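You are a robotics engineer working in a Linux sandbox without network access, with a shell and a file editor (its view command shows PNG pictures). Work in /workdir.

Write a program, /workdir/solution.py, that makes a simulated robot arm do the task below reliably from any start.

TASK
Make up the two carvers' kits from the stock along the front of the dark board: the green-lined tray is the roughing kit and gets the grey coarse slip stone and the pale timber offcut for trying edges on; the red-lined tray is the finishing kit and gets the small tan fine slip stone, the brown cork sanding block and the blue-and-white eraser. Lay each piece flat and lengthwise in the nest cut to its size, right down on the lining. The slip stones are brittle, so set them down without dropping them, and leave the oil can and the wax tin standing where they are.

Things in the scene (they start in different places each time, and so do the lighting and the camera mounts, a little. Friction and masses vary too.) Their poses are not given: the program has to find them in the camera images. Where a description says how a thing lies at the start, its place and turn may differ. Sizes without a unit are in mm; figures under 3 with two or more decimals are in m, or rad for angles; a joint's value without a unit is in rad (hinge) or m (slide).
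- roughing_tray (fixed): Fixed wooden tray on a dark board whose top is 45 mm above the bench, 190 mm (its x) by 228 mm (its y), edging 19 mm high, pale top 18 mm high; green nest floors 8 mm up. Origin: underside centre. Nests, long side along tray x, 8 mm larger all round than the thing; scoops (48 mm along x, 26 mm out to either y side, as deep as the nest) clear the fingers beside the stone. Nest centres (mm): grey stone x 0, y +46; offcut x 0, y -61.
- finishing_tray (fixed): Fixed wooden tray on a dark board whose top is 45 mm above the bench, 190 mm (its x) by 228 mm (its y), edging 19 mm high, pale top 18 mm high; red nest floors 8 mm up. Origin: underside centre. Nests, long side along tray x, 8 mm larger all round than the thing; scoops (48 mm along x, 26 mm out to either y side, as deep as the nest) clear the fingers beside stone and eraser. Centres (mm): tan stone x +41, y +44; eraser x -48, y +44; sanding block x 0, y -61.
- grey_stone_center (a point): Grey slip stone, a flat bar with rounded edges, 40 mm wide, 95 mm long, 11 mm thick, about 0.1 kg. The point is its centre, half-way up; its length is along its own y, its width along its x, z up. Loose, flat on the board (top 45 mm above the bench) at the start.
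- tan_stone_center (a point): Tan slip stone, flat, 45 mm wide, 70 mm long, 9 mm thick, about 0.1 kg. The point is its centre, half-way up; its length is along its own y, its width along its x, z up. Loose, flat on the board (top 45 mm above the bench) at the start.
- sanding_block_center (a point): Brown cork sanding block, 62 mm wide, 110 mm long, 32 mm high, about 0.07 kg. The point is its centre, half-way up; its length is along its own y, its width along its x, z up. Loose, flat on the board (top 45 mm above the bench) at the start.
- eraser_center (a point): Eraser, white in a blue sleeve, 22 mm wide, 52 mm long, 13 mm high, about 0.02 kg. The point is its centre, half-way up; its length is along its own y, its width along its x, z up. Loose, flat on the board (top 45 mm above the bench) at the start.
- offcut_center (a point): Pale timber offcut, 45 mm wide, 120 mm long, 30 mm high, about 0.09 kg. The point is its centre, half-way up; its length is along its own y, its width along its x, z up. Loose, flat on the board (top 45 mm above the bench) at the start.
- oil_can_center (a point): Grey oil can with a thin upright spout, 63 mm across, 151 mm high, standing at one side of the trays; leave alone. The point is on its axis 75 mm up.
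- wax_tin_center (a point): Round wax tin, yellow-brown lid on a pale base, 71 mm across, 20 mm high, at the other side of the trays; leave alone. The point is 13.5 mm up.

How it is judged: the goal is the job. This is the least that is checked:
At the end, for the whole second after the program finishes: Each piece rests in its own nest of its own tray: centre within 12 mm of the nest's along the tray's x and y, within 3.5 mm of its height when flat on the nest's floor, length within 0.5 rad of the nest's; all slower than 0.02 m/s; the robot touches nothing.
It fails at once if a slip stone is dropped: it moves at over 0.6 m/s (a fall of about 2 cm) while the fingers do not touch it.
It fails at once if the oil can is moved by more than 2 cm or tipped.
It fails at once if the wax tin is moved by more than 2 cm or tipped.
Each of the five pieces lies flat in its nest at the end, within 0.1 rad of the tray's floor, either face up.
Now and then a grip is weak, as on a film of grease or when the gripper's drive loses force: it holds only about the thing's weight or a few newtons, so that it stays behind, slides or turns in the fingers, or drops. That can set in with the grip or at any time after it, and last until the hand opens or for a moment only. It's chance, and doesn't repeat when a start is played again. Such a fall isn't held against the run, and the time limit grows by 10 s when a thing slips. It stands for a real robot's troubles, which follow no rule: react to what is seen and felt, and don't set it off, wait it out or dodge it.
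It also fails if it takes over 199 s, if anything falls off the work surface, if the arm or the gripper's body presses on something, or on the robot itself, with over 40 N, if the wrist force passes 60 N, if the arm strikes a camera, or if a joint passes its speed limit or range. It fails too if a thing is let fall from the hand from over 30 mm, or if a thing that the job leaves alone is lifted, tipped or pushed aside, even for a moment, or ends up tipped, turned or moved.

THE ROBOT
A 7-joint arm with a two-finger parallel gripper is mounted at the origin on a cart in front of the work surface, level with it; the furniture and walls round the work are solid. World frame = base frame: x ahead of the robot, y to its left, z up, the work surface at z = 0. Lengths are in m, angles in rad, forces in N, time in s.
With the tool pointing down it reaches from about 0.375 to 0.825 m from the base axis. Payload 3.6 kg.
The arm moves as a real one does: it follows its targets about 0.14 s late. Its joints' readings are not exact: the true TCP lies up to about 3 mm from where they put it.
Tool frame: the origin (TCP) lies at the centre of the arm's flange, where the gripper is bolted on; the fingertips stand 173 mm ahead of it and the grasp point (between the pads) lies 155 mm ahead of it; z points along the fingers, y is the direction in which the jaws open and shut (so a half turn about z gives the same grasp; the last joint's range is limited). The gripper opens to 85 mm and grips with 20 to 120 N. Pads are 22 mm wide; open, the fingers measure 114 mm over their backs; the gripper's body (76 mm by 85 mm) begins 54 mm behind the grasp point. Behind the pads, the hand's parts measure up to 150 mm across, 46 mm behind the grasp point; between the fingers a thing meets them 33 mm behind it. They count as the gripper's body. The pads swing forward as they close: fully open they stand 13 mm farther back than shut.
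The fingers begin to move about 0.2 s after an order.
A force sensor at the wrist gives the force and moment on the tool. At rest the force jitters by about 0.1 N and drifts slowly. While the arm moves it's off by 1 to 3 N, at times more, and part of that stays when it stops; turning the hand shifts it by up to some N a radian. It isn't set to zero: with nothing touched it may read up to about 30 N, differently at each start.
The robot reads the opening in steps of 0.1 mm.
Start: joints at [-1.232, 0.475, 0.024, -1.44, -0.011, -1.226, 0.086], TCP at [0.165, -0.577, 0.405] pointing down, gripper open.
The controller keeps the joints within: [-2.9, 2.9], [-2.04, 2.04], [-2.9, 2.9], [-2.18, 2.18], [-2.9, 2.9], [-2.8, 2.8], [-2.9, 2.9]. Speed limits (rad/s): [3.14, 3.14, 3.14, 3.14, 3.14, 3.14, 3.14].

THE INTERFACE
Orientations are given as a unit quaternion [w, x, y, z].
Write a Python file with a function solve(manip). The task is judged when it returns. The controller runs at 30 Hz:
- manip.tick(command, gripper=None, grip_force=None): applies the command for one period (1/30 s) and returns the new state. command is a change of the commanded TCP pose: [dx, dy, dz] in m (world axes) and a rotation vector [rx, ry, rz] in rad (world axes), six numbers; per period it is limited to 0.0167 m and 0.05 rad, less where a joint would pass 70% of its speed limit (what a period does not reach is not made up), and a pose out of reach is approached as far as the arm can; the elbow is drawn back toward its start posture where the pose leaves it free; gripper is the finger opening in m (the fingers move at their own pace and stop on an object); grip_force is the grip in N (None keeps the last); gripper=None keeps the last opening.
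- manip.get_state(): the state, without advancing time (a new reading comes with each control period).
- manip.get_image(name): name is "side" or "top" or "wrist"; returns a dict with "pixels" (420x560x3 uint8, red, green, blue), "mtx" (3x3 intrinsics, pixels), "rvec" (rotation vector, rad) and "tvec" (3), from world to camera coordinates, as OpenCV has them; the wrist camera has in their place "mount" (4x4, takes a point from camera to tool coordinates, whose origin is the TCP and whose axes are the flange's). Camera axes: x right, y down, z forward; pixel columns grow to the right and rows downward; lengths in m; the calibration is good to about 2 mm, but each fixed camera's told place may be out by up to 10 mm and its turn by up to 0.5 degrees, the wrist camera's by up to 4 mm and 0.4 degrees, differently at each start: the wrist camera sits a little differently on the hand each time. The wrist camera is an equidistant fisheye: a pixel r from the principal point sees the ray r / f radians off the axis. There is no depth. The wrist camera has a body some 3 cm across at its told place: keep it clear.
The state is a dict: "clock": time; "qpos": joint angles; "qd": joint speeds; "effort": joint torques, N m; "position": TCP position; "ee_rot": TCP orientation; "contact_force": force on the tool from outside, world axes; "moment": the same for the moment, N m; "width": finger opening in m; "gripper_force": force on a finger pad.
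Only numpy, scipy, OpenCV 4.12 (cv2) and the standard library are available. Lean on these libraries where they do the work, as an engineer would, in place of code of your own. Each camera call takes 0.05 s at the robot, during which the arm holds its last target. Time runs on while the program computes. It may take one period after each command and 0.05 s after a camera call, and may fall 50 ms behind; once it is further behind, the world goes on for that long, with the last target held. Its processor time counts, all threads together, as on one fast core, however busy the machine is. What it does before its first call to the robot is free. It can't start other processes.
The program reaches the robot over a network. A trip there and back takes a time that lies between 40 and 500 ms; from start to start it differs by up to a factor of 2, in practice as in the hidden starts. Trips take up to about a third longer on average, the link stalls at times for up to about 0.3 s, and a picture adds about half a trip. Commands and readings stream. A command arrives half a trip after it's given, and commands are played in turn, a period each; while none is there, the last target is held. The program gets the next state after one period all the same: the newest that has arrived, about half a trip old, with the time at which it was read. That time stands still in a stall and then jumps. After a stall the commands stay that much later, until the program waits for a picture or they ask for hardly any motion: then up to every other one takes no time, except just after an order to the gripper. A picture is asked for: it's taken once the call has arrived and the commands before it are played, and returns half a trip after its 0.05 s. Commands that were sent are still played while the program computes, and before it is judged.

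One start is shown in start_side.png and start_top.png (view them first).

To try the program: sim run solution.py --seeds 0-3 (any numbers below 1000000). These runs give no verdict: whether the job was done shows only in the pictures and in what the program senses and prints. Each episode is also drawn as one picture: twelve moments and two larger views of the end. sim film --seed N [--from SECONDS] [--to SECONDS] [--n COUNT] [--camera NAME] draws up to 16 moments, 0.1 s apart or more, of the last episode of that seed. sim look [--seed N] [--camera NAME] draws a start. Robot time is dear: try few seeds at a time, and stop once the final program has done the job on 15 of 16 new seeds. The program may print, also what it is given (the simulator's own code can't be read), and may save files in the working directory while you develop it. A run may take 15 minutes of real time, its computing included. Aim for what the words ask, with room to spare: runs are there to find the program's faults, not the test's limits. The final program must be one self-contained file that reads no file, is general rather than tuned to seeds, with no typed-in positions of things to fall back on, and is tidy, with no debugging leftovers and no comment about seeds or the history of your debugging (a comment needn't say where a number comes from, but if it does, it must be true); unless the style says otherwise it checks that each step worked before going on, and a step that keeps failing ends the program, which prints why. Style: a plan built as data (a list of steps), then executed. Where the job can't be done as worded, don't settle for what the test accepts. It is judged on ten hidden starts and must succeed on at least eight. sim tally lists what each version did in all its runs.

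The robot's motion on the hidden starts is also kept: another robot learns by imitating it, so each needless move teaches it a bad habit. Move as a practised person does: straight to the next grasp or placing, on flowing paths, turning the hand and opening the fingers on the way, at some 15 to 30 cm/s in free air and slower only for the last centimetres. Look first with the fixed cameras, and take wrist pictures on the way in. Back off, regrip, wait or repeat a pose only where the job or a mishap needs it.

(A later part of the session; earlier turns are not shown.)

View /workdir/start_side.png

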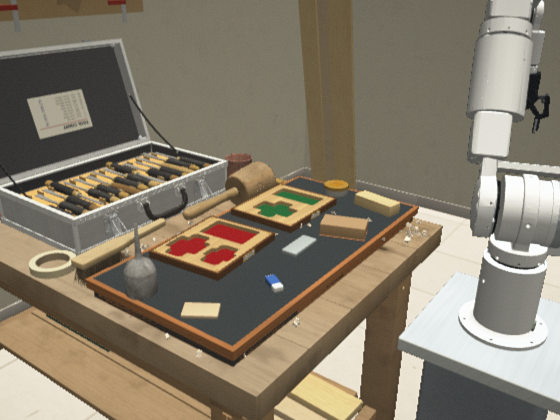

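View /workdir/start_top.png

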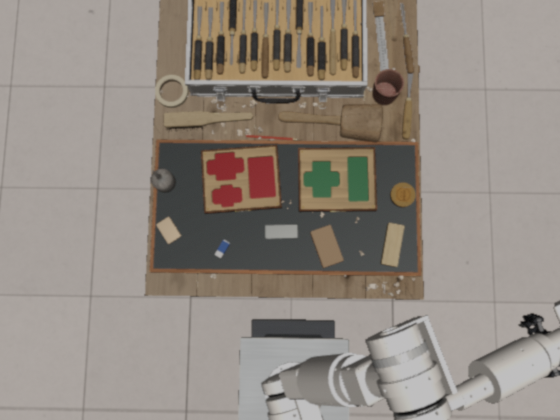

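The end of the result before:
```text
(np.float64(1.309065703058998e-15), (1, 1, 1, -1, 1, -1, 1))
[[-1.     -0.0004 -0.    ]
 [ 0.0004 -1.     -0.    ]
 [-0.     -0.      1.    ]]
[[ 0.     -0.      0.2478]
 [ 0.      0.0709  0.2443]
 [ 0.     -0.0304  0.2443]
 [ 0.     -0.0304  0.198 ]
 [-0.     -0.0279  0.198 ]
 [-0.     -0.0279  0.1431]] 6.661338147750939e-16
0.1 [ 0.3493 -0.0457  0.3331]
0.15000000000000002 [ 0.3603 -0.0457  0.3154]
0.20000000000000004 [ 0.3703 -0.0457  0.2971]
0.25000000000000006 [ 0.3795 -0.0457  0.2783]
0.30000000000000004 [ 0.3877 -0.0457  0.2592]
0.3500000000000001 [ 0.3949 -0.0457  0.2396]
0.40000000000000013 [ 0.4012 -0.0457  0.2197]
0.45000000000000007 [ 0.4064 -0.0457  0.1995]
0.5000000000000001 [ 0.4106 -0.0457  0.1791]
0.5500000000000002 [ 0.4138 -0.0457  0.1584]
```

```bash
cd /workdir; cat > solution.py <<'E'
"""Make up two carvers' kits: lay five pieces in the nests of two lined trays.

The top camera gives the layout, from which the plan (a list of steps) is built.
The wrist camera measures each piece and each nest on the way in, and checks each
grip and each placing while the fingers are at work.

A pose is [x, y, z, yaw, pitch, roll].  All frames have z up.  A piece's x is its
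length; the hand's origin is the tip of the shut fingers and its jaws work along y.
"""
from collections import Counter, namedtuple
from dataclasses import dataclass
from itertools import permutations, product

import cv2
import numpy as np
from scipy.optimize import least_squares, linear_sum_assignment
from scipy.spatial.transform import Rotation

cv2.setNumThreads(1)

# Scene
BOARD = 0.045
NEST_FLOOR, TRAY_TOP = 0.008, 0.018      # above the board
TRAY_SIZE = np.array([0.190, 0.228])
EDGING, NEST_GAP = 0.005, 0.008
SCOOP_LENGTH, SCOOP_REACH = 0.048, 0.026
STOCK = [  # name, (length, width, height), lining, nest centre, has scoops
    ("grey stone", (0.095, 0.040, 0.011), "green", (0.0, 0.046), True),
    ("offcut", (0.120, 0.045, 0.030), "green", (0.0, -0.061), False),
    ("tan stone", (0.070, 0.045, 0.009), "red", (0.041, 0.044), True),
    ("eraser", (0.052, 0.022, 0.013), "red", (-0.048, 0.044), True),
    ("sanding block", (0.110, 0.062, 0.032), "red", (0.0, -0.061), False),
]
CAN_SHAPE = [(0.032, 0.085), (0.007, 0.151)]    # stacked cylinders: radius, height
TIN_SHAPE = [(0.036, 0.024)]

# Robot
RATE = 30
TOOL_IN_HAND = np.array([[1, 0, 0, 0], [0, -1, 0, 0], [0, 0, -1, 0.173], [0, 0, 0, 1.0]])
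MAX_OPENING = 0.085
GRIP_FORCE = 30.0
SPEED, ACCELERATION = 0.28, 0.55
TURN_RATE = 1.2
MAX_TWIST = 2.6                          # hand's yaw away from the radial direction
WRIST_HEIGHT, MIN_WRIST_RADIUS = 0.316, 0.410

# Heights above the board
LOOK_HEIGHT = 0.070                      # fingertips, for the picture of a piece
SEARCH_HEIGHT = 0.150                    # fingertips, when a piece is lost
CARRY_HEIGHT, HOVER_HEIGHT = 0.058, 0.044       # underside of a carried piece
MAX_MISHAPS = 5                          # for each piece


class Mishap(Exception):
    """A step did not work; the piece has to be found and taken again."""


class Failure(Exception):
    """The job cannot go on."""


# ---------------------------------------------------------------- geometry

def frame(pose):
    matrix = np.eye(4)
    matrix[:3, :3] = Rotation.from_euler("ZYX", pose[3:]).as_matrix()
    matrix[:3, 3] = pose[:3]
    return matrix


def pose_of(matrix):
    return np.r_[matrix[:3, 3], Rotation.from_matrix(matrix[:3, :3]).as_euler("ZYX")]


def level(x=0.0, y=0.0, z=0.0, yaw=0.0):
    return frame([x, y, z, yaw, 0.0, 0.0])


def apply(matrix, points):
    return points @ matrix[:3, :3].T + matrix[:3, 3]


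def wrap(angle, period=2 * np.pi):
    return (angle + period / 2) % period - period / 2


def tilt(matrix):
    return np.arccos(np.clip(matrix[2, 2], -1, 1))


def lattice(*axes):
    return np.array(list(product(*axes)), float)


def box_distance(points, half_size):
    """Signed distance of points from a box about the origin."""
    excess = np.abs(points) - half_size
    return np.linalg.norm(np.maximum(excess, 0), axis=-1) + np.minimum(excess.max(-1), 0)


def rectangle_edges(size, z, spacing, corner=0.004):
    """Points along a rectangle's sides, short of its corners, and their outward normals."""
    points, normals = [], []
    for axis, sign in product((0, 1), (-1, 1)):
        run = size[1 - axis] / 2 - corner
        side = np.full((max(int(2 * run / spacing), 6), 3), z)
        side[:, axis] = sign * size[axis] / 2
        side[:, 1 - axis] = np.linspace(-run, run, len(side))
        points.append(side)
        normals.append(np.tile(sign * np.eye(3)[axis], (len(side), 1)))
    return np.vstack(points), np.vstack(normals)


def pad_setback(opening):
    """How far the fingertips stand behind their shut position; they swing on a link."""
    link, shut = 0.0575, -0.0055
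    return np.sqrt(link ** 2 - shut ** 2) - np.sqrt(link ** 2 - (shut + opening / 2) ** 2)


def finger_points(opening):
    across = opening / 2 + np.array([0, 0.007, 0.0145])
    return lattice((-0.011, 0, 0.011), np.r_[across, -across],
                   pad_setback(opening) + np.array([0, 0.015, 0.03]))


BODY_POINTS = np.vstack([
    lattice((-0.018, 0.018), np.linspace(-0.075, 0.075, 11), (0.055, 0.08)),          # knuckles
    lattice((-0.038, 0, 0.038), (-0.043, -0.02, 0.02, 0.043), (0.072, 0.11, 0.15)),   # housing
    lattice((0.05, 0.068, 0.086), (-0.039, -0.019, 0.001), (0.122, 0.15)),            # camera
])


# ---------------------------------------------------------------- things

@dataclass(eq=False)
class Piece:
    name: str
    size: np.ndarray
    lining: str
    nest: tuple
    scooped: bool
    frame: np.ndarray = None         # of its centre
    palette: np.ndarray = None       # its colours in the wrist camera
    seen_closely: bool = False

    def corners(self):
        return lattice(*np.outer(self.size / 2, (-1, 1)))

    def distance(self, points):
        return box_distance(apply(np.linalg.inv(self.frame), points), self.size / 2)

    def likeness(self, colours):
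        """From 0 to 1: how much the colours look like this piece's top face."""
        if self.palette is None:
            brightness = colours.max(-1)
            return np.clip(2.5 * (brightness / np.percentile(brightness, 25) - 1.4), 0, 1)
        shades = shade(colours)
        misfit = np.min([(((shades - c) / (0.05, 0.09, 0.3)) ** 2).sum(-1) for c in self.palette], 0)
        return np.exp(-misfit / 2)


@dataclass(eq=False)
class Tray:
    lining: str
    pieces: list
    frame: np.ndarray = None         # of the centre of its underside

    def cuts(self):
        """Centre and size of the rectangles that make up the nests and scoops."""
        for piece in self.pieces:
            size = piece.size[:2] + 2 * NEST_GAP
            yield np.array(piece.nest), size
            if piece.scooped:
                yield np.array(piece.nest), np.array([SCOOP_LENGTH, size[1] + 2 * SCOOP_REACH])

    def cut_distance(self, local):
        return np.min([box_distance(local[..., :2] - c, s / 2) for c, s in self.cuts()], 0)

    def distance(self, points):
        """From the walls and the top; the nests' floors count as ground."""
        local = apply(np.linalg.inv(self.frame), points)
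        return np.maximum(box_distance(local, np.r_[TRAY_SIZE / 2, TRAY_TOP]),
                          -self.cut_distance(local))

    def covers(self, points):
        local = apply(np.linalg.inv(self.frame), points)
        return box_distance(local[..., :2], TRAY_SIZE / 2) < 0

    def seat(self, piece):
        """Frame of the piece lying in its nest."""
        return self.frame @ level(*piece.nest, NEST_FLOOR + piece.size[2] / 2)

    def likeness(self, colours):
        """From 0 to 1: how much the colours look like this tray's lining."""
        red, green, blue = np.moveaxis(np.log(colours + 4), -1, 0)
        if self.lining == "red":
            return np.clip((red - green - 0.5) / 0.2, 0, 1)
        return np.clip((green - np.maximum(red, blue) - 0.1) / 0.12, 0, 1)


@dataclass(eq=False)
class Bystander:
    shape: list
    frame: np.ndarray

    def distance(self, points):
        local = points - self.frame[:3, 3]
        polar = np.stack([np.hypot(local[..., 0], local[..., 1]), local[..., 2]], -1)
        return np.min([box_distance(polar, np.array(part)) for part in self.shape], 0)


@dataclass
class Scene:
    pieces: list
    trays: dict
    can: Bystander
    tin: Bystander

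    def things(self):
        return [*self.pieces, *self.trays.values(), self.can, self.tin]

    def clearance(self, points, but):
        return np.min([t.distance(points) for t in self.things() if t is not but], 0)

    def ground(self, points):
        on_tray = np.any([tray.covers(points) for tray in self.trays.values()], 0)
        return BOARD + NEST_FLOOR * on_tray


# ---------------------------------------------------------------- vision

def shade(colours):
    """Two hue measures and the brightness, all logarithmic."""
    red, green, blue = np.moveaxis(np.log(colours + 4), -1, 0)
    return np.stack([red - green, blue - green, (red + green + blue) / 3], -1)


class View:
    """A picture with its camera; `hidden` marks pixels that do not show the scene."""

    def __init__(self, shot, camera, fisheye):
        self.pixels = np.asarray(shot["pixels"], np.float32)
        self.matrix = np.asarray(shot["mtx"])
        self.camera, self.fisheye = camera, fisheye
        self.hidden = np.zeros(self.pixels.shape[:2], np.uint8)

    def project(self, points):
        local = (points - self.camera[:3, 3]) @ self.camera[:3, :3]
        if self.fisheye:
            radius = np.hypot(local[..., 0], local[..., 1]) + 1e-12
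            scale = np.arctan2(radius, local[..., 2]) / radius
        else:
            scale = 1 / local[..., 2]
        return local[..., :2] * scale[..., None] * np.diag(self.matrix)[:2] + self.matrix[:2, 2]

    def hull_mask(self, points, margin):
        """Pixels covered by the convex body with these corners."""
        between = (points[:, None] + points[None]).reshape(-1, 3) / 2
        hull = cv2.convexHull(self.project(between).round().astype(np.int32))
        mask = cv2.fillConvexPoly(np.zeros_like(self.hidden), hull, 1)
        return cv2.polylines(mask, [hull], True, 1, 2 * margin)

    def read(self, pixels, hidden=None):
        """Colours at a 2-D array of pixel positions, and which of them are in sight."""
        pixels = pixels.astype(np.float32)
        hidden = self.hidden if hidden is None else hidden
        colours = cv2.remap(self.pixels, pixels, None, cv2.INTER_LINEAR, None, cv2.BORDER_REPLICATE)
        covered = cv2.remap(hidden, pixels, None, cv2.INTER_NEAREST, None, cv2.BORDER_CONSTANT, 1)
        return colours, covered == 0

    def slide(self, point, z):
        """The point at height z on the same line of sight."""
        eye = self.camera[:3, 3]
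        return eye + (point - eye) * (z - eye[2]) / (point[2] - eye[2])


def plane_grid(centre, half_x, half_y, step):
    """Level grid of points, with x along the columns and y along the rows."""
    x, y = np.meshgrid(*(step * np.arange(-round(h / step), round(h / step) + 1)
                         for h in (half_x, half_y)))
    return np.stack([x, y, 0 * x], -1) + centre


def disc(diameter):
    return cv2.getStructuringElement(cv2.MORPH_ELLIPSE, (diameter, diameter))


def blobs(mask, min_area):
    count, labels, stats, _ = cv2.connectedComponentsWithStats(mask.astype(np.uint8))
    return [labels == i for i in range(1, count) if stats[i, cv2.CC_STAT_AREA] >= min_area]


def find_edges(view, points, normals, likeness, reach, hidden):
    """Look along each normal for the step where the likeness ends.

    Returns the pixel found, the image normal and a weight from 0 to 1 (-1: not in sight).
    """
    start = view.project(points)
    tangents = np.cross(normals, (0, 0, 1.0))
    along = view.project(points + 1e-3 * tangents) - start
    out = along[:, ::-1] * (1, -1) / np.linalg.norm(along, axis=1, keepdims=True)
    out *= np.sign((out * (view.project(points + 1e-3 * normals) - start)).sum(1))[:, None]
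    steps = np.arange(-reach - 3, reach + 3.1, 0.5)
    colours, in_sight = view.read(start[:, None] + steps[:, None] * out[:, None], hidden)
    like = likeness(colours)
    slope = np.linalg.norm(colours[:, 7:-5] - colours[:, 5:-7], axis=-1)
    peak = np.zeros(slope.shape, bool)
    peak[:, 1:-1] = (slope[:, 1:-1] >= slope[:, :-2]) & (slope[:, 1:-1] > slope[:, 2:])
    inner = np.maximum(like[:, :-12], like[:, 2:-10])
    outer = np.minimum(like[:, 12:], like[:, 9:-3])
    score = peak * np.tanh(slope / 15) * np.clip(inner - outer, 0, 1) * in_sight[:, :-12] * in_sight[:, 12:]
    best = (score * (1 - 0.3 * np.abs(steps[6:-6]) / reach) * slope ** 0.2).argmax(1).clip(1, slope.shape[1] - 2)
    rows = np.arange(len(best))
    before, at, after = (slope[rows, best + i] for i in (-1, 0, 1))
    fraction = np.clip((after - before) / (2 * (2 * at - before - after) + 1e-6), -0.5, 0.5)
    found = start + (steps[6:-6][best] + 0.5 * fraction)[:, None] * out
    middle = len(steps) // 2
    visible = in_sight[:, middle - 6] & in_sight[:, middle + 6]
    return found, out, np.where(visible, score[rows, best], -1)


def fit_outline(view, guess, outlines, leeway, reaches, hidden=None):
    """Fit a frame to the picture by its outlines: (points, normals, likeness) each.

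    `leeway` is the expected error of the guess, as a pose in its own axes.  Returns
    the frame and the share of the outline in sight that the picture bears out.
    """
    points = np.vstack([outline[0] for outline in outlines])
    change = np.zeros(6)
    for reach in reaches:
        current = guess @ frame(change * leeway)
        edges = [find_edges(view, apply(current, p), n @ current[:3, :3].T, like, reach, hidden)
                 for p, n, like in outlines]
        found, out, weight = (np.concatenate(part) for part in zip(*edges))
        good = weight > 0.15
        if good.sum() < 8:
            return guess, 0.0

        def misses(change):
            placed = apply(guess @ frame(change * leeway), points[good])
            return ((view.project(placed) - found[good]) * out[good]).sum(1)

        soft = reach / 4
        change = least_squares(
            lambda c: np.r_[soft * np.arcsinh(misses(c) / soft) * weight[good] ** 0.5, c],
            change, method="lm", xtol=1e-3, ftol=1e-3).x
    return guess @ frame(change * leeway), (np.abs(misses(change)) < 1.5).sum() / (weight >= 0).sum()


def fit_piece(view, piece, guess, leeway, reaches=(10, 5, 3)):
    outline = (*rectangle_edges(piece.size - 0.0005, piece.size[2] / 2, 0.003), piece.likeness)
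    return fit_outline(view, guess, [outline], np.array(leeway), reaches)


def pale_likeness(colours):
    return np.clip((colours[..., 1] - 85) / 40, 0, 1)


def fit_tray(view, tray, leeway, reaches, hidden=None):
    """Fit by the rims of the nests and the inner line of the edging."""
    cuts = [(p + np.r_[centre, 0], n) for centre, size in tray.cuts()
            for p, n in [rectangle_edges(size, TRAY_TOP, 0.005, corner=0.009)]]
    points, normals = (np.vstack(part) for part in zip(*cuts))
    rim = tray.cut_distance(points + 0.002 * normals) > 0.0019
    points, normals = points[rim], normals[rim]
    eye = apply(np.linalg.inv(tray.frame), view.camera[:3, 3])
    wall_in_sight = ((eye - points) * normals).sum(1) < 0
    points[wall_in_sight, 2] = NEST_FLOOR
    top = rectangle_edges(TRAY_SIZE - 2 * EDGING, TRAY_TOP, 0.008, corner=0.015)
    return fit_outline(view, tray.frame, [(points, normals, tray.likeness), (*top, pale_likeness)],
                       np.array(leeway), reaches, hidden)


def scan_for_piece(view, piece, centre, span, yaws, hidden):
    """Level frame near `centre` where a patch of the piece's colour and size stands out most."""
    step = 0.002
    half = span + piece.size[0] / 2 + 0.012
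    top = centre + (0, 0, piece.size[2] / 2)
    colours, in_sight = view.read(view.project(plane_grid(top, half, half, step)), hidden)
    like = np.where(in_sight, piece.likeness(colours), 0.3).astype(np.float32)
    middle, reach = len(like) // 2, round(span / step)
    window = np.s_[middle - reach:middle + reach + 1]
    inner = tuple(int(s / step) - 1 | 1 for s in piece.size[:2])
    outer = tuple(n + 6 for n in inner)
    best_score, best = -np.inf, None
    for yaw in yaws:
        turn = cv2.getRotationMatrix2D((middle, middle), np.degrees(yaw), 1)
        turned = cv2.warpAffine(like, turn, like.shape)
        patch, whole = (cv2.boxFilter(turned, -1, k, normalize=False) for k in (inner, outer))
        score = patch / np.prod(inner) - 0.6 * (whole - patch) / (np.prod(outer) - np.prod(inner))
        _, top_score, _, place = cv2.minMaxLoc(score[window, window])
        if top_score > best_score:
            best_score = top_score
            best = level(*centre, yaw) @ level(*(np.array(place) - reach) * step)
    return best, best_score


def top_face(view, piece, at):
    """The colours in sight on the middle of the piece's top face."""
    grid = plane_grid((0, 0, piece.size[2] / 2), *(piece.size[:2] / 2 - 0.003), 0.002)
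    colours, in_sight = view.read(view.project(apply(at, grid)))
    return colours[in_sight]


def learn_palette(view, piece):
    shades = shade(top_face(view, piece, piece.frame)).astype(np.float32)
    cv2.setRNGSeed(0)
    _, labels, centres = cv2.kmeans(shades, 3, None, (cv2.TERM_CRITERIA_MAX_ITER, 10, 0), 1,
                                    cv2.KMEANS_PP_CENTERS)
    piece.palette = centres[np.bincount(labels.ravel(), minlength=3) > 0.12 * len(labels)]


def survey_tray(view, tray, grid, colours):
    """Match the pattern of the nests to the lining seen from above."""
    lining = cv2.morphologyEx((tray.likeness(colours) > 0.5).astype(np.uint8), cv2.MORPH_OPEN, disc(7))
    patches = blobs(lining, 300)
    if not patches:
        raise Failure(f"no {tray.lining}-lined tray in sight")
    local = plane_grid((0, 0, NEST_FLOOR), *TRAY_SIZE / 2, 0.005)
    in_cut = tray.cut_distance(local) < 0
    anchor = grid[max(patches, key=np.sum)].mean(0)
    near = [p for p in patches if np.linalg.norm(grid[p].mean(0) - anchor) < 0.15]
    centre = grid[np.any(near, 0)].mean(0)
    guesses = [level(*centre[:2], BOARD, yaw) @ level(*-local[in_cut].mean(0)[:2])
               for yaw in np.arange(-np.pi, np.pi, 0.07)]
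    tray.frame = min(guesses, key=lambda guess: np.abs(
        tray.likeness(view.read(view.project(apply(guess, local)))[0]) - in_cut).mean())
    tray.frame, support = fit_tray(view, tray, (0.01, 0.01, 1e-5, 0.1, 1e-5, 1e-5), (4, 2))
    if support < 0.4:
        raise Failure(f"the {tray.lining}-lined tray does not look as described")


def survey(view):
    """Everything's place, to a centimetre or two, from the top camera's picture."""
    pieces = [Piece(name, np.array(size), *rest) for name, size, *rest in STOCK]
    trays = {c: Tray(c, [p for p in pieces if p.lining == c]) for c in ("green", "red")}
    step = 0.002
    grid = plane_grid((0.55, 0, BOARD + 0.012), 0.3, 0.55, step)
    colours, _ = view.read(view.project(grid))
    brightness = colours.max(-1)
    colourfulness = np.ptp(colours, axis=-1) / (brightness + 1)
    off_trays, round_trays = np.ones(brightness.shape, bool), np.zeros(brightness.shape, bool)
    for tray in trays.values():
        survey_tray(view, tray, grid, colours)
        gap = box_distance(apply(np.linalg.inv(tray.frame), grid)[..., :2], TRAY_SIZE / 2)
        off_trays &= gap > 0.004
        round_trays |= gap < 0.03

    dark = (brightness < 1.6 * np.median(brightness[round_trays & off_trays])) & (colourfulness < 0.3)
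    dark = cv2.morphologyEx(dark.astype(np.uint8), cv2.MORPH_OPEN, disc(5))
    outline = cv2.convexHull(cv2.findNonZero(max(blobs(dark, 1), key=np.sum).astype(np.uint8)))
    board = cv2.fillConvexPoly(np.zeros_like(dark), outline, 1) > 0
    background = cv2.morphologyEx(cv2.blur(brightness, (3, 3)), cv2.MORPH_OPEN, np.ones((45, 45), np.uint8))
    raised = (brightness > 1.15 * background + 15) & board & off_trays
    raised = cv2.morphologyEx(raised.astype(np.uint8), cv2.MORPH_CLOSE, disc(3))
    raised = cv2.morphologyEx(raised, cv2.MORPH_OPEN, disc(9))

    found = []
    for blob in blobs(raised, 120):
        centre, sides, angle = cv2.minAreaRect(grid[blob][:, :2].astype(np.float32))
        yaw = np.radians(angle) + (np.pi / 2 if sides[1] > sides[0] else 0)
        found.append((np.r_[centre, grid[0, 0, 2]], yaw,
                      np.r_[max(sides), min(sides), np.median(colourfulness[blob])]))
    if len(found) < len(pieces) + 2:
        raise Failure("not all the things on the board can be told apart")
    # length, width and colourfulness of the pieces, the can and the tin
    looks = [np.r_[p.size[:2], c] for p, c in zip(pieces, (0.05, 0.32, 0.25, 0.55, 0.4))]
    looks += [(0.063, 0.055, 0.05), (0.071, 0.065, 0.7)]
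    misfit = np.abs((np.array(looks)[:, None] - [f[2] for f in found]) / (0.01, 0.01, 0.2)).sum(-1)
    *of_pieces, of_can, of_tin = (found[i] for i in linear_sum_assignment(misfit)[1])
    for piece, (centre, yaw, _) in zip(pieces, of_pieces):
        x, y, _ = view.slide(centre, BOARD + piece.size[2])
        piece.frame = level(x, y, BOARD + piece.size[2] / 2, wrap(yaw, np.pi))
    can = Bystander(CAN_SHAPE, level(*view.slide(of_can[0], BOARD + 0.035)[:2], BOARD))
    tin = Bystander(TIN_SHAPE, level(*view.slide(of_tin[0], BOARD + 0.02)[:2], BOARD))
    return Scene(pieces, trays, can, tin)


# ---------------------------------------------------------------- motion

def stroke(change, speed=SPEED, at_least=0.0):
    """Steps, one a period, of a straight move that eases in and out."""
    length = max(np.linalg.norm(change[:3]), np.linalg.norm(change[3:]) * speed / TURN_RATE, 1e-4)
    ramp = min(speed / ACCELERATION, np.sqrt(length / ACCELERATION))
    duration = max(length / speed + ramp, 2 * ramp)
    if at_least > duration:
        ramp, duration = min(at_least / 2, 0.6), at_least
    count = int(np.ceil(duration * RATE)) + 1
    time = (np.arange(count) + 0.5) / count * duration
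    pace = 1 - np.cos(np.pi * np.minimum(np.minimum(time, duration - time) / ramp, 1))
    return np.outer(pace / pace.sum(), change)


def blend(*timed_strokes):
    """Sum of overlapping strokes, each given with the period in which it starts."""
    steps = np.zeros((max(start + len(s) for start, s in timed_strokes), 6))
    for start, part in timed_strokes:
        steps[start:start + len(part)] += part
    return steps


UP = np.array([0, 0, 1.0, 0, 0, 0])


def arc(start, end, height):
    """Rise to the height, cross and come down, in one flowing move."""
    across = stroke((end - start) * (1 - UP))
    if start[2] >= height:
        return blend((0, across), (0, stroke((end - start) * UP, at_least=len(across) / RATE)))
    rise, fall = stroke((height - start[2]) * UP), stroke((end[2] - height) * UP, at_least=0.5)
    leave = int(0.42 * len(rise))
    return blend((0, rise), (leave, across), (max(leave + len(across) - len(fall) + 2, leave), fall))


def descent(start, end, slow_length, slow_speed):
    """Line up while coming down, and take the last stretch slowly."""
    slow_length = min(slow_length, start[2] - end[2])
    quick = stroke((end[2] - start[2] + slow_length) * UP)
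    aside = stroke((end - start) * (1 - UP), at_least=0.4)
    wait = max(len(aside) - int(0.75 * len(quick)), 0)
    slow = stroke(-slow_length * UP, at_least=slow_length / slow_speed)
    return blend((0, aside), (wait, quick), (wait + len(quick) // 3, slow))


class Arm:
    """Streams hand poses to the controller and takes wrist pictures."""

    def __init__(self, manip):
        self.manip = manip
        self.state = manip.get_state()
        self.target = pose_of(self.hand())
        self.target_checks = 0
        self.camera_shift = np.zeros(3)      # correction of the camera's told place, hand's axes

    def hand(self):
        tool = np.eye(4)
        tool[:3, :3] = Rotation.from_quat(self.state["ee_rot"], scalar_first=True).as_matrix()
        tool[:3, 3] = self.state["position"]
        return tool @ np.linalg.inv(TOOL_IN_HAND)

    @property
    def width(self):
        return self.state["width"]

    @property
    def upward_force(self):
        return self.state["contact_force"][2]

    def step(self, change=np.zeros(6), opening=None):
        old, new = (frame(pose) @ TOOL_IN_HAND for pose in (self.target, self.target + change))
        turn = Rotation.from_matrix(new[:3, :3] @ old[:3, :3].T).as_rotvec()
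        self.state = self.manip.tick(np.r_[new[:3, 3] - old[:3, 3], turn], opening, GRIP_FORCE)
        self.target = self.target + change

    def hold(self, seconds, opening=None):
        for i in range(round(seconds * RATE)):
            self.step(opening=None if i else opening)

    def hold_until(self, done, seconds):
        for _ in range(round(seconds * RATE)):
            if done():
                break
            self.step()
        return done()

    def follow(self, steps, alarm=lambda: False, opening=None, brake=8):
        """Play the steps, setting the fingers on the way; on an alarm brake and return False."""
        for i, change in enumerate(steps):
            self.step(change, opening if i == min(14, len(steps) // 2) else None)
            if alarm():
                for share in np.linspace(1, 0, brake + 2)[1:-1]:
                    self.step(change * share)
                return False
        return True

    def look(self):
        """A wrist picture with the arm at rest."""
        shot = self.manip.get_image("wrist")
        self.state = self.manip.get_state()
        self.hold_until(lambda: np.abs(self.state["qd"]).max() < 0.04, 0.5)
        hand = self.hand()
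        view = View(shot, hand @ level(*self.camera_shift) @ TOOL_IN_HAND @ shot["mount"], True)
        tip, half = pad_setback(self.width), self.width / 2
        parts = [lattice((-0.03, 0.03), (-0.04, 0.04), (0.072, 0.09))]
        for side in (-1, 1):
            parts.append(lattice((-0.011, 0.011), side * (half + np.array([0, 0.014])), (tip, tip + 0.04)))
            parts.append(np.vstack([
                lattice((-0.018, 0.018), side * (half + np.array([0.002, 0.028])), (tip + 0.036,)),
                lattice((-0.018, 0.018), side * np.array([0.005, 0.07]), (0.085,))]))
        for part in parts:
            view.hidden |= view.hull_mask(apply(hand, part), 5)
        return view

    def settle_and_look(self):
        """Look from free air, where the readings also tell what the controller's target is."""
        self.hold(0.17)
        view = self.look()
        error = pose_of(self.hand()) - self.target
        error[3:] = wrap(error[3:])
        astray = np.abs(error[:3]).max() > 0.005 or np.abs(error[3:]).max() > 0.02
        self.target_checks = 1 if astray else self.target_checks + 1
        self.target = self.target + error / min(self.target_checks, 4)
        return view


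# ---------------------------------------------------------------- planning

Grip = namedtuple("Grip", "pose opening cost")
Step = namedtuple("Step", "action piece")


def twist(pose):
    return wrap(pose[3] - np.arctan2(pose[1], pose[0]))


def hand_pose(matrix):
    """The pose, with its yaw counted the way the last joint turns."""
    pose = pose_of(matrix)
    pose[3] = np.arctan2(pose[1], pose[0]) + twist(pose)
    return pose


def within_reach(hand):
    """Close to the base the elbow cannot fold enough, so the hand leans outwards."""
    wrist = apply(hand, np.array([0, 0, WRIST_HEIGHT]))[:2]
    radius = np.linalg.norm(wrist)
    lean = max(MIN_WRIST_RADIUS - radius, 0) / WRIST_HEIGHT
    leaning = hand.copy()
    turn = Rotation.from_rotvec(lean * np.array([-wrist[1], wrist[0], 0]) / radius)
    leaning[:3, :3] = turn.as_matrix() @ hand[:3, :3]
    return leaning


def choose_grip(scene, piece, yaw_now):
    """The grip across the piece with room for the hand and the least turning."""
    length, width, height = piece.size
    lowest = 0.002 if piece.scooped else TRAY_TOP - NEST_FLOOR + 0.004    # tips above its underside
    shifts = (0, -0.008, 0.008) if piece.scooped else (0, -0.012, 0.012, -0.024, 0.024)
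    tray_yaw = wrap(pose_of(scene.trays[piece.lining].frame)[3], np.pi)
    closed = finger_points(width)
    best = None
    for shift, flip in product(shifts, (0, np.pi)):
        hand = within_reach(piece.frame @ level(shift, 0, lowest - height / 2 - pad_setback(width), flip))
        pose = hand_pose(hand)
        cost = (abs(pose[3] - yaw_now) + abs(pose[3] - tray_yaw)) * 0.3 + abs(shift) * 60
        if abs(twist(pose)) > MAX_TWIST or (best and cost > best.cost):
            continue
        body_room = scene.clearance(apply(hand, BODY_POINTS), piece).min()
        cost += 200 * max(0.02 - body_room, 0) + 1000 * max(0.006 - body_room, 0)
        for gap, rise in product((0.012, 0.009, 0.006, 0.004), (0, 0.0015, 0.003, 0.005, 0.008)):
            opening = min(width + 2 * gap, MAX_OPENING)
            bite = height - lowest - rise
            penalty = cost + 60 * (0.012 - gap) + 6 * rise / (height - lowest)
            if bite < 0.0035 or (best and penalty > best.cost):
                continue
            raised = hand @ level(z=rise)
            tips = apply(raised, np.vstack([finger_points(opening), closed]))
            penalty += 500 * max(0.004 - scene.clearance(tips, piece).min(), 0)
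            penalty += 2000 * max(0.001 - (tips[:, 2] - scene.ground(tips)).min(), 0)
            if best is None or penalty < best.cost:
                best = Grip(hand_pose(raised), opening, penalty)
    return best


def order_pieces(scene, start):
    """The order with the least empty travel that takes hemmed-in pieces late."""
    def empty_travel(order):
        stops = [start[:2]] + [scene.trays[p.lining].seat(p)[:2, 3] for p in order]
        return sum(np.linalg.norm(p.frame[:2, 3] - stop) for p, stop in zip(order, stops))

    fingers = {p: apply(p.frame, finger_points(p.size[1] + 0.024) - (0, 0, p.size[2] / 2))
               for p in scene.pieces}
    hemmed_in = [(p, other) for p, other in permutations(scene.pieces, 2)
                 if other.distance(fingers[p]).min() < 0.004]
    return min(permutations(scene.pieces), key=lambda order: empty_travel(order) + sum(
        order.index(p) < order.index(other) for p, other in hemmed_in))


def steps_for(piece, first):
    return [Step(action, piece) for action in (first, Job.grasp, Job.carry, Job.lay)]


def make_plan(scene, start):
    plan = [step for piece in order_pieces(scene, start) for step in steps_for(piece, Job.approach)]
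    return plan + [Step(Job.withdraw, None)]


# ---------------------------------------------------------------- steps

class Job:
    def __init__(self, arm, scene):
        self.arm, self.scene = arm, scene
        self.in_hand = None          # frame of the held piece in the hand's
        self.first_look = True

    def travel(self, end, height, **options):
        """Arc to a pose, higher if the oil can is near the way."""
        start = self.arm.target
        hand = np.vstack([BODY_POINTS, finger_points(MAX_OPENING)])
        for extra in (0, 0.03, 0.06, 0.09):
            steps = arc(start, end, height + extra)
            room = [self.scene.can.distance(apply(frame(pose), hand)).min()
                    for pose in [*(start + np.cumsum(steps, 0))[::5], end]]
            if min(room) > min(0.02, room[0] - 0.002, room[-1] - 0.002):
                break
        return self.arm.follow(steps, **options)

    def hide_others(self, view, piece):
        hidden = view.hidden.copy()
        for other in self.scene.pieces:
            if other is not piece:
                hidden |= view.hull_mask(apply(other.frame, other.corners()), 4)
        return hidden

    def approach(self, piece):
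        """Go over the piece and measure where it lies."""
        grip = choose_grip(self.scene, piece, self.arm.target[3])
        above = np.r_[grip.pose[:2], BOARD + LOOK_HEIGHT, grip.pose[3:]]
        self.travel(above, above[2] + 0.008, opening=grip.opening)
        view = self.arm.settle_and_look()
        yaws = pose_of(piece.frame)[3] + np.linspace(-0.18, 0.18, 7)
        guess, _ = scan_for_piece(view, piece, piece.frame[:3, 3], 0.032, yaws, view.hidden)
        surveyed, piece.frame = piece.frame, guess
        learn_palette(view, piece)
        seen, support = fit_piece(view, piece, guess, (0.004, 0.004, 0.003, 0.05, 1e-5, 1e-5))
        print(f"DBG approach {piece.name} sup {support:.2f} seen {pose_of(seen)} d {seen[:3,3]-surveyed[:3,3]} cost {grip.cost:.2f} op {grip.opening}")
        if support < 0.6:
            raise Mishap("it is not where it was seen")
        piece.frame = level(*seen[:2, 3], guess[2, 3], pose_of(seen)[3])
        if self.first_look:
            self.first_look = False
            for thing in self.scene.things():
                if thing is not piece:
                    thing.frame = level(*(seen - surveyed)[:2, 3]) @ thing.frame

    def search(self, piece):
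        raise Failure("lost")

    def grasp(self, piece):
        arm = self.arm
        grip = choose_grip(self.scene, piece, arm.target[3])
        free_force = arm.upward_force
        arm.follow(descent(arm.target, grip.pose, 0.012, 0.016), opening=grip.opening)
        arm.hold(0.5, opening=0.0)
        view = arm.look()
        print(f"DBG grasp w {arm.width:.4f} gf {arm.state['gripper_force']:.1f} F {arm.upward_force-free_force:.1f} err {pose_of(arm.hand())-grip.pose} cost {grip.cost:.2f}")
        if not arm.hold_until(lambda: self.holding(piece) and arm.state["gripper_force"] > 8, 0.5):
            raise Mishap("the fingers did not close on it")
        hand = arm.hand()
        guess = np.linalg.inv(hand) @ piece.frame
        guess[1, 3] = 0
        seen, support = fit_piece(view, piece, hand @ guess, (0.004, 0.004, 0.003, 0.05, 1e-5, 1e-5), (14, 6, 3))
        self.in_hand = np.linalg.inv(hand) @ seen
        print(f"DBG   inhand sup {support:.2f} {pose_of(self.in_hand)} guess {pose_of(guess)}")
        self.in_hand[2, 3] = guess[2, 3]

    def holding(self, piece):
        return abs(self.arm.width - piece.size[1]) < 0.004

    def seated_pose(self, piece):
        seat = self.scene.trays[piece.lining].seat(piece)
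        poses = [hand_pose(seat @ level(yaw=flip) @ np.linalg.inv(self.in_hand)) for flip in (0, np.pi)]
        return min(poses, key=lambda pose: abs(twist(pose)))

    def carry(self, piece):
        arm, tray = self.arm, self.scene.trays[piece.lining]
        seated = self.seated_pose(piece)
        if not self.travel(seated + (HOVER_HEIGHT - NEST_FLOOR) * UP, seated[2] + CARRY_HEIGHT - NEST_FLOOR,
                           alarm=lambda: not self.holding(piece)):
            raise Mishap("it slipped from the fingers")
        view = arm.settle_and_look()
        piece.frame = arm.hand() @ self.in_hand
        seen, support = fit_piece(view, piece, piece.frame, (0.004, 0.004, 0.004, 0.02, 0.1, 0.01), (14, 6, 3))
        print(f"DBG carry sup {support:.2f} {pose_of(np.linalg.inv(arm.hand()) @ seen)} w {arm.width:.4f}")
        seen, support = fit_tray(view, tray, (0.006, 0.006, 0.003, 0.03, 0.005, 0.005), (22, 10, 4, 3), self.hide_others(view, None))
        print(f"DBG   tray sup {support:.2f} {pose_of(seen)} d {pose_of(seen)-pose_of(tray.frame)}")
        tray.frame = level(*seen[:2, 3], BOARD, pose_of(seen)[3])

    def lay(self, piece):
        arm, tray = self.arm, self.scene.trays[piece.lining]
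        seated = self.seated_pose(piece)
        free_force = arm.upward_force
        arm.follow(descent(arm.target, seated - 0.0003 * UP, 0.014, 0.012))
        arm.hold(0.1)
        arm.hold(0.4, opening=min(piece.size[1] + 0.016, MAX_OPENING))
        f1 = arm.upward_force - free_force
        view = arm.look()
        seen, support = fit_piece(view, piece, tray.seat(piece), (0.004, 0.004, 0.004, 0.05, 0.1, 0.1), (14, 6, 3))
        print(f"DBG lay F {f1:.1f} sup {support:.2f} {pose_of(np.linalg.inv(tray.seat(piece)) @ seen)} w {arm.width:.4f} t {arm.state['clock']:.1f}")
        piece.frame = tray.seat(piece)

    def withdraw(self, _):
        self.arm.follow(stroke(0.06 * UP))
        self.arm.hold(0.3)


def execute(job, plan):
    mishaps = Counter()
    while plan:
        action, piece = plan.pop(0)
        try:
            action(job, piece)
        except Mishap as mishap:
            print(f"{piece.name}, {action.__name__}: {mishap}")
            mishaps[piece] += 1
            if mishaps[piece] > MAX_MISHAPS:
                raise Failure(f"too many mishaps with the {piece.name}") from None
            plan = steps_for(piece, Job.search) + [step for step in plan if step.piece is not piece]


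def fixed_view(manip, name):
    shot = manip.get_image(name)
    to_camera = np.eye(4)
    to_camera[:3, :3] = Rotation.from_rotvec(np.ravel(shot["rvec"])).as_matrix()
    to_camera[:3, 3] = np.ravel(shot["tvec"])
    return View(shot, np.linalg.inv(to_camera), False)


def solve(manip):
    try:
        scene = survey(fixed_view(manip, "top"))
        arm = Arm(manip)
        execute(Job(arm, scene), make_plan(scene, arm.target))
        print("Both kits are made up.")
    except Failure as failure:
        print(f"Stopped: {failure}")
E
cat > tsurvey.py <<'E'
import pickle,glob,cv2,numpy as np,time,sys
import solution as S
np.set_printoptions(precision=3,suppress=True,linewidth=200)
class M:
    def __init__(s,im): s.im=im
    def get_image(s,n): return s.im
out=[]
for f in sorted(glob.glob(sys.argv[1])):
    d=pickle.load(open(f,'rb')); v=S.fixed_view(M(d['top']),'top')
    t=time.process_time()
    try: sc=S.survey(v)
    except S.Failure as e: print(f,e); continue
    t1=time.process_time(); o=S.order_pieces(sc,np.array([.165,-.577])); t2=time.process_time()
    g=[S.choose_grip(sc,p,0) for p in sc.pieces]; t3=time.process_time()
    print(f,np.array([t1-t,t2-t1,(t3-t2)/5]),'r',np.array([np.hypot(*p.frame[:2,3]) for p in sc.pieces]),'cost',np.array([x.cost for x in g]),'can',sc.can.frame[:2,3],[round(S.pose_of(t.frame)[3],2) for t in sc.trays.values()])
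    k=3; im=cv2.resize(d['top']['pixels'][...,::-1],None,fx=k,fy=k,interpolation=cv2.INTER_CUBIC)
    def poly(P,c): cv2.polylines(im,[((v.project(P)+.5)*k).astype('i4')],True,c,1)
    sq=np.array([[1,1,0],[1,-1,0],[-1,-1,0],[-1,1,0]])/2
    for p,x in zip(sc.pieces,g):
        poly(S.apply(p.frame,sq*p.size+[0,0,p.size[2]/2]),(0,255,255))
        for s in(-1,1): poly(S.apply(S.frame(x.pose),sq*[.022,.0145,0]+[0,s*(x.opening/2+.007),0]),(255,0,255))
    for t in sc.trays.values():
        for c,s in t.cuts(): poly(S.apply(t.frame,sq*[*s,0]+[*c,.018]),(255,255,0))
    a=np.linspace(0,6.3,20)
    for b in(sc.can,sc.tin):
        for r,h in b.shape:
            for z in (0,h): poly(S.apply(b.frame,np.c_[r*np.cos(a),r*np.sin(a),0*a+z]),(0,255,0))
    out.append(im[360:870,390:1320])
out=out[-8:]
if len(out)%2: out.append(out[0]*0)
cv2.imwrite('m.png',np.vstack([np.hstack(out[i:i+2]) for i in range(0,len(out),2)]))
E
python3 tsurvey.py 'd/p0_*'
```

View /workdir/m.png

```text
d/p0_0.pkl [0.13  0.01  0.002] r [0.526 0.442 0.436 0.481 0.483] cost [0.241 0.856 0.141 0.666 0.235] can [0.554 0.396] [np.float64(0.07), np.float64(0.14)]
d/p0_1.pkl [0.123 0.011 0.002] r [0.447 0.537 0.464 0.531 0.443] cost [0.712 0.781 0.433 0.866 0.372] can [0.613 0.391] [np.float64(0.12), np.float64(-0.12)]
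d/p0_2.pkl [0.114 0.01  0.002] r [0.422 0.493 0.435 0.512 0.413] cost [0.574 0.487 0.439 0.472 0.014] can [0.61  0.386] [np.float64(-0.01), np.float64(-0.0)]
d/p0_3.pkl [0.122 0.01  0.002] r [0.429 0.442 0.541 0.447 0.464] cost [0.312 0.86  0.687 0.607 0.887] can [0.553 0.374] [np.float64(0.03), np.float64(0.06)]
d/p0_4.pkl [0.121 0.01  0.002] r [0.485 0.418 0.469 0.44  0.523] cost [0.079 0.031 0.703 0.375 0.939] can [0.55 0.38] [np.float64(0.1), np.float64(-0.15)]
d/p0_5.pkl [0.123 0.01  0.002] r [0.566 0.52  0.453 0.431 0.427] cost [0.544 0.937 0.704 0.467 0.807] can [ 0.587 -0.32 ] [np.float64(0.02), np.float64(-0.01)]
```

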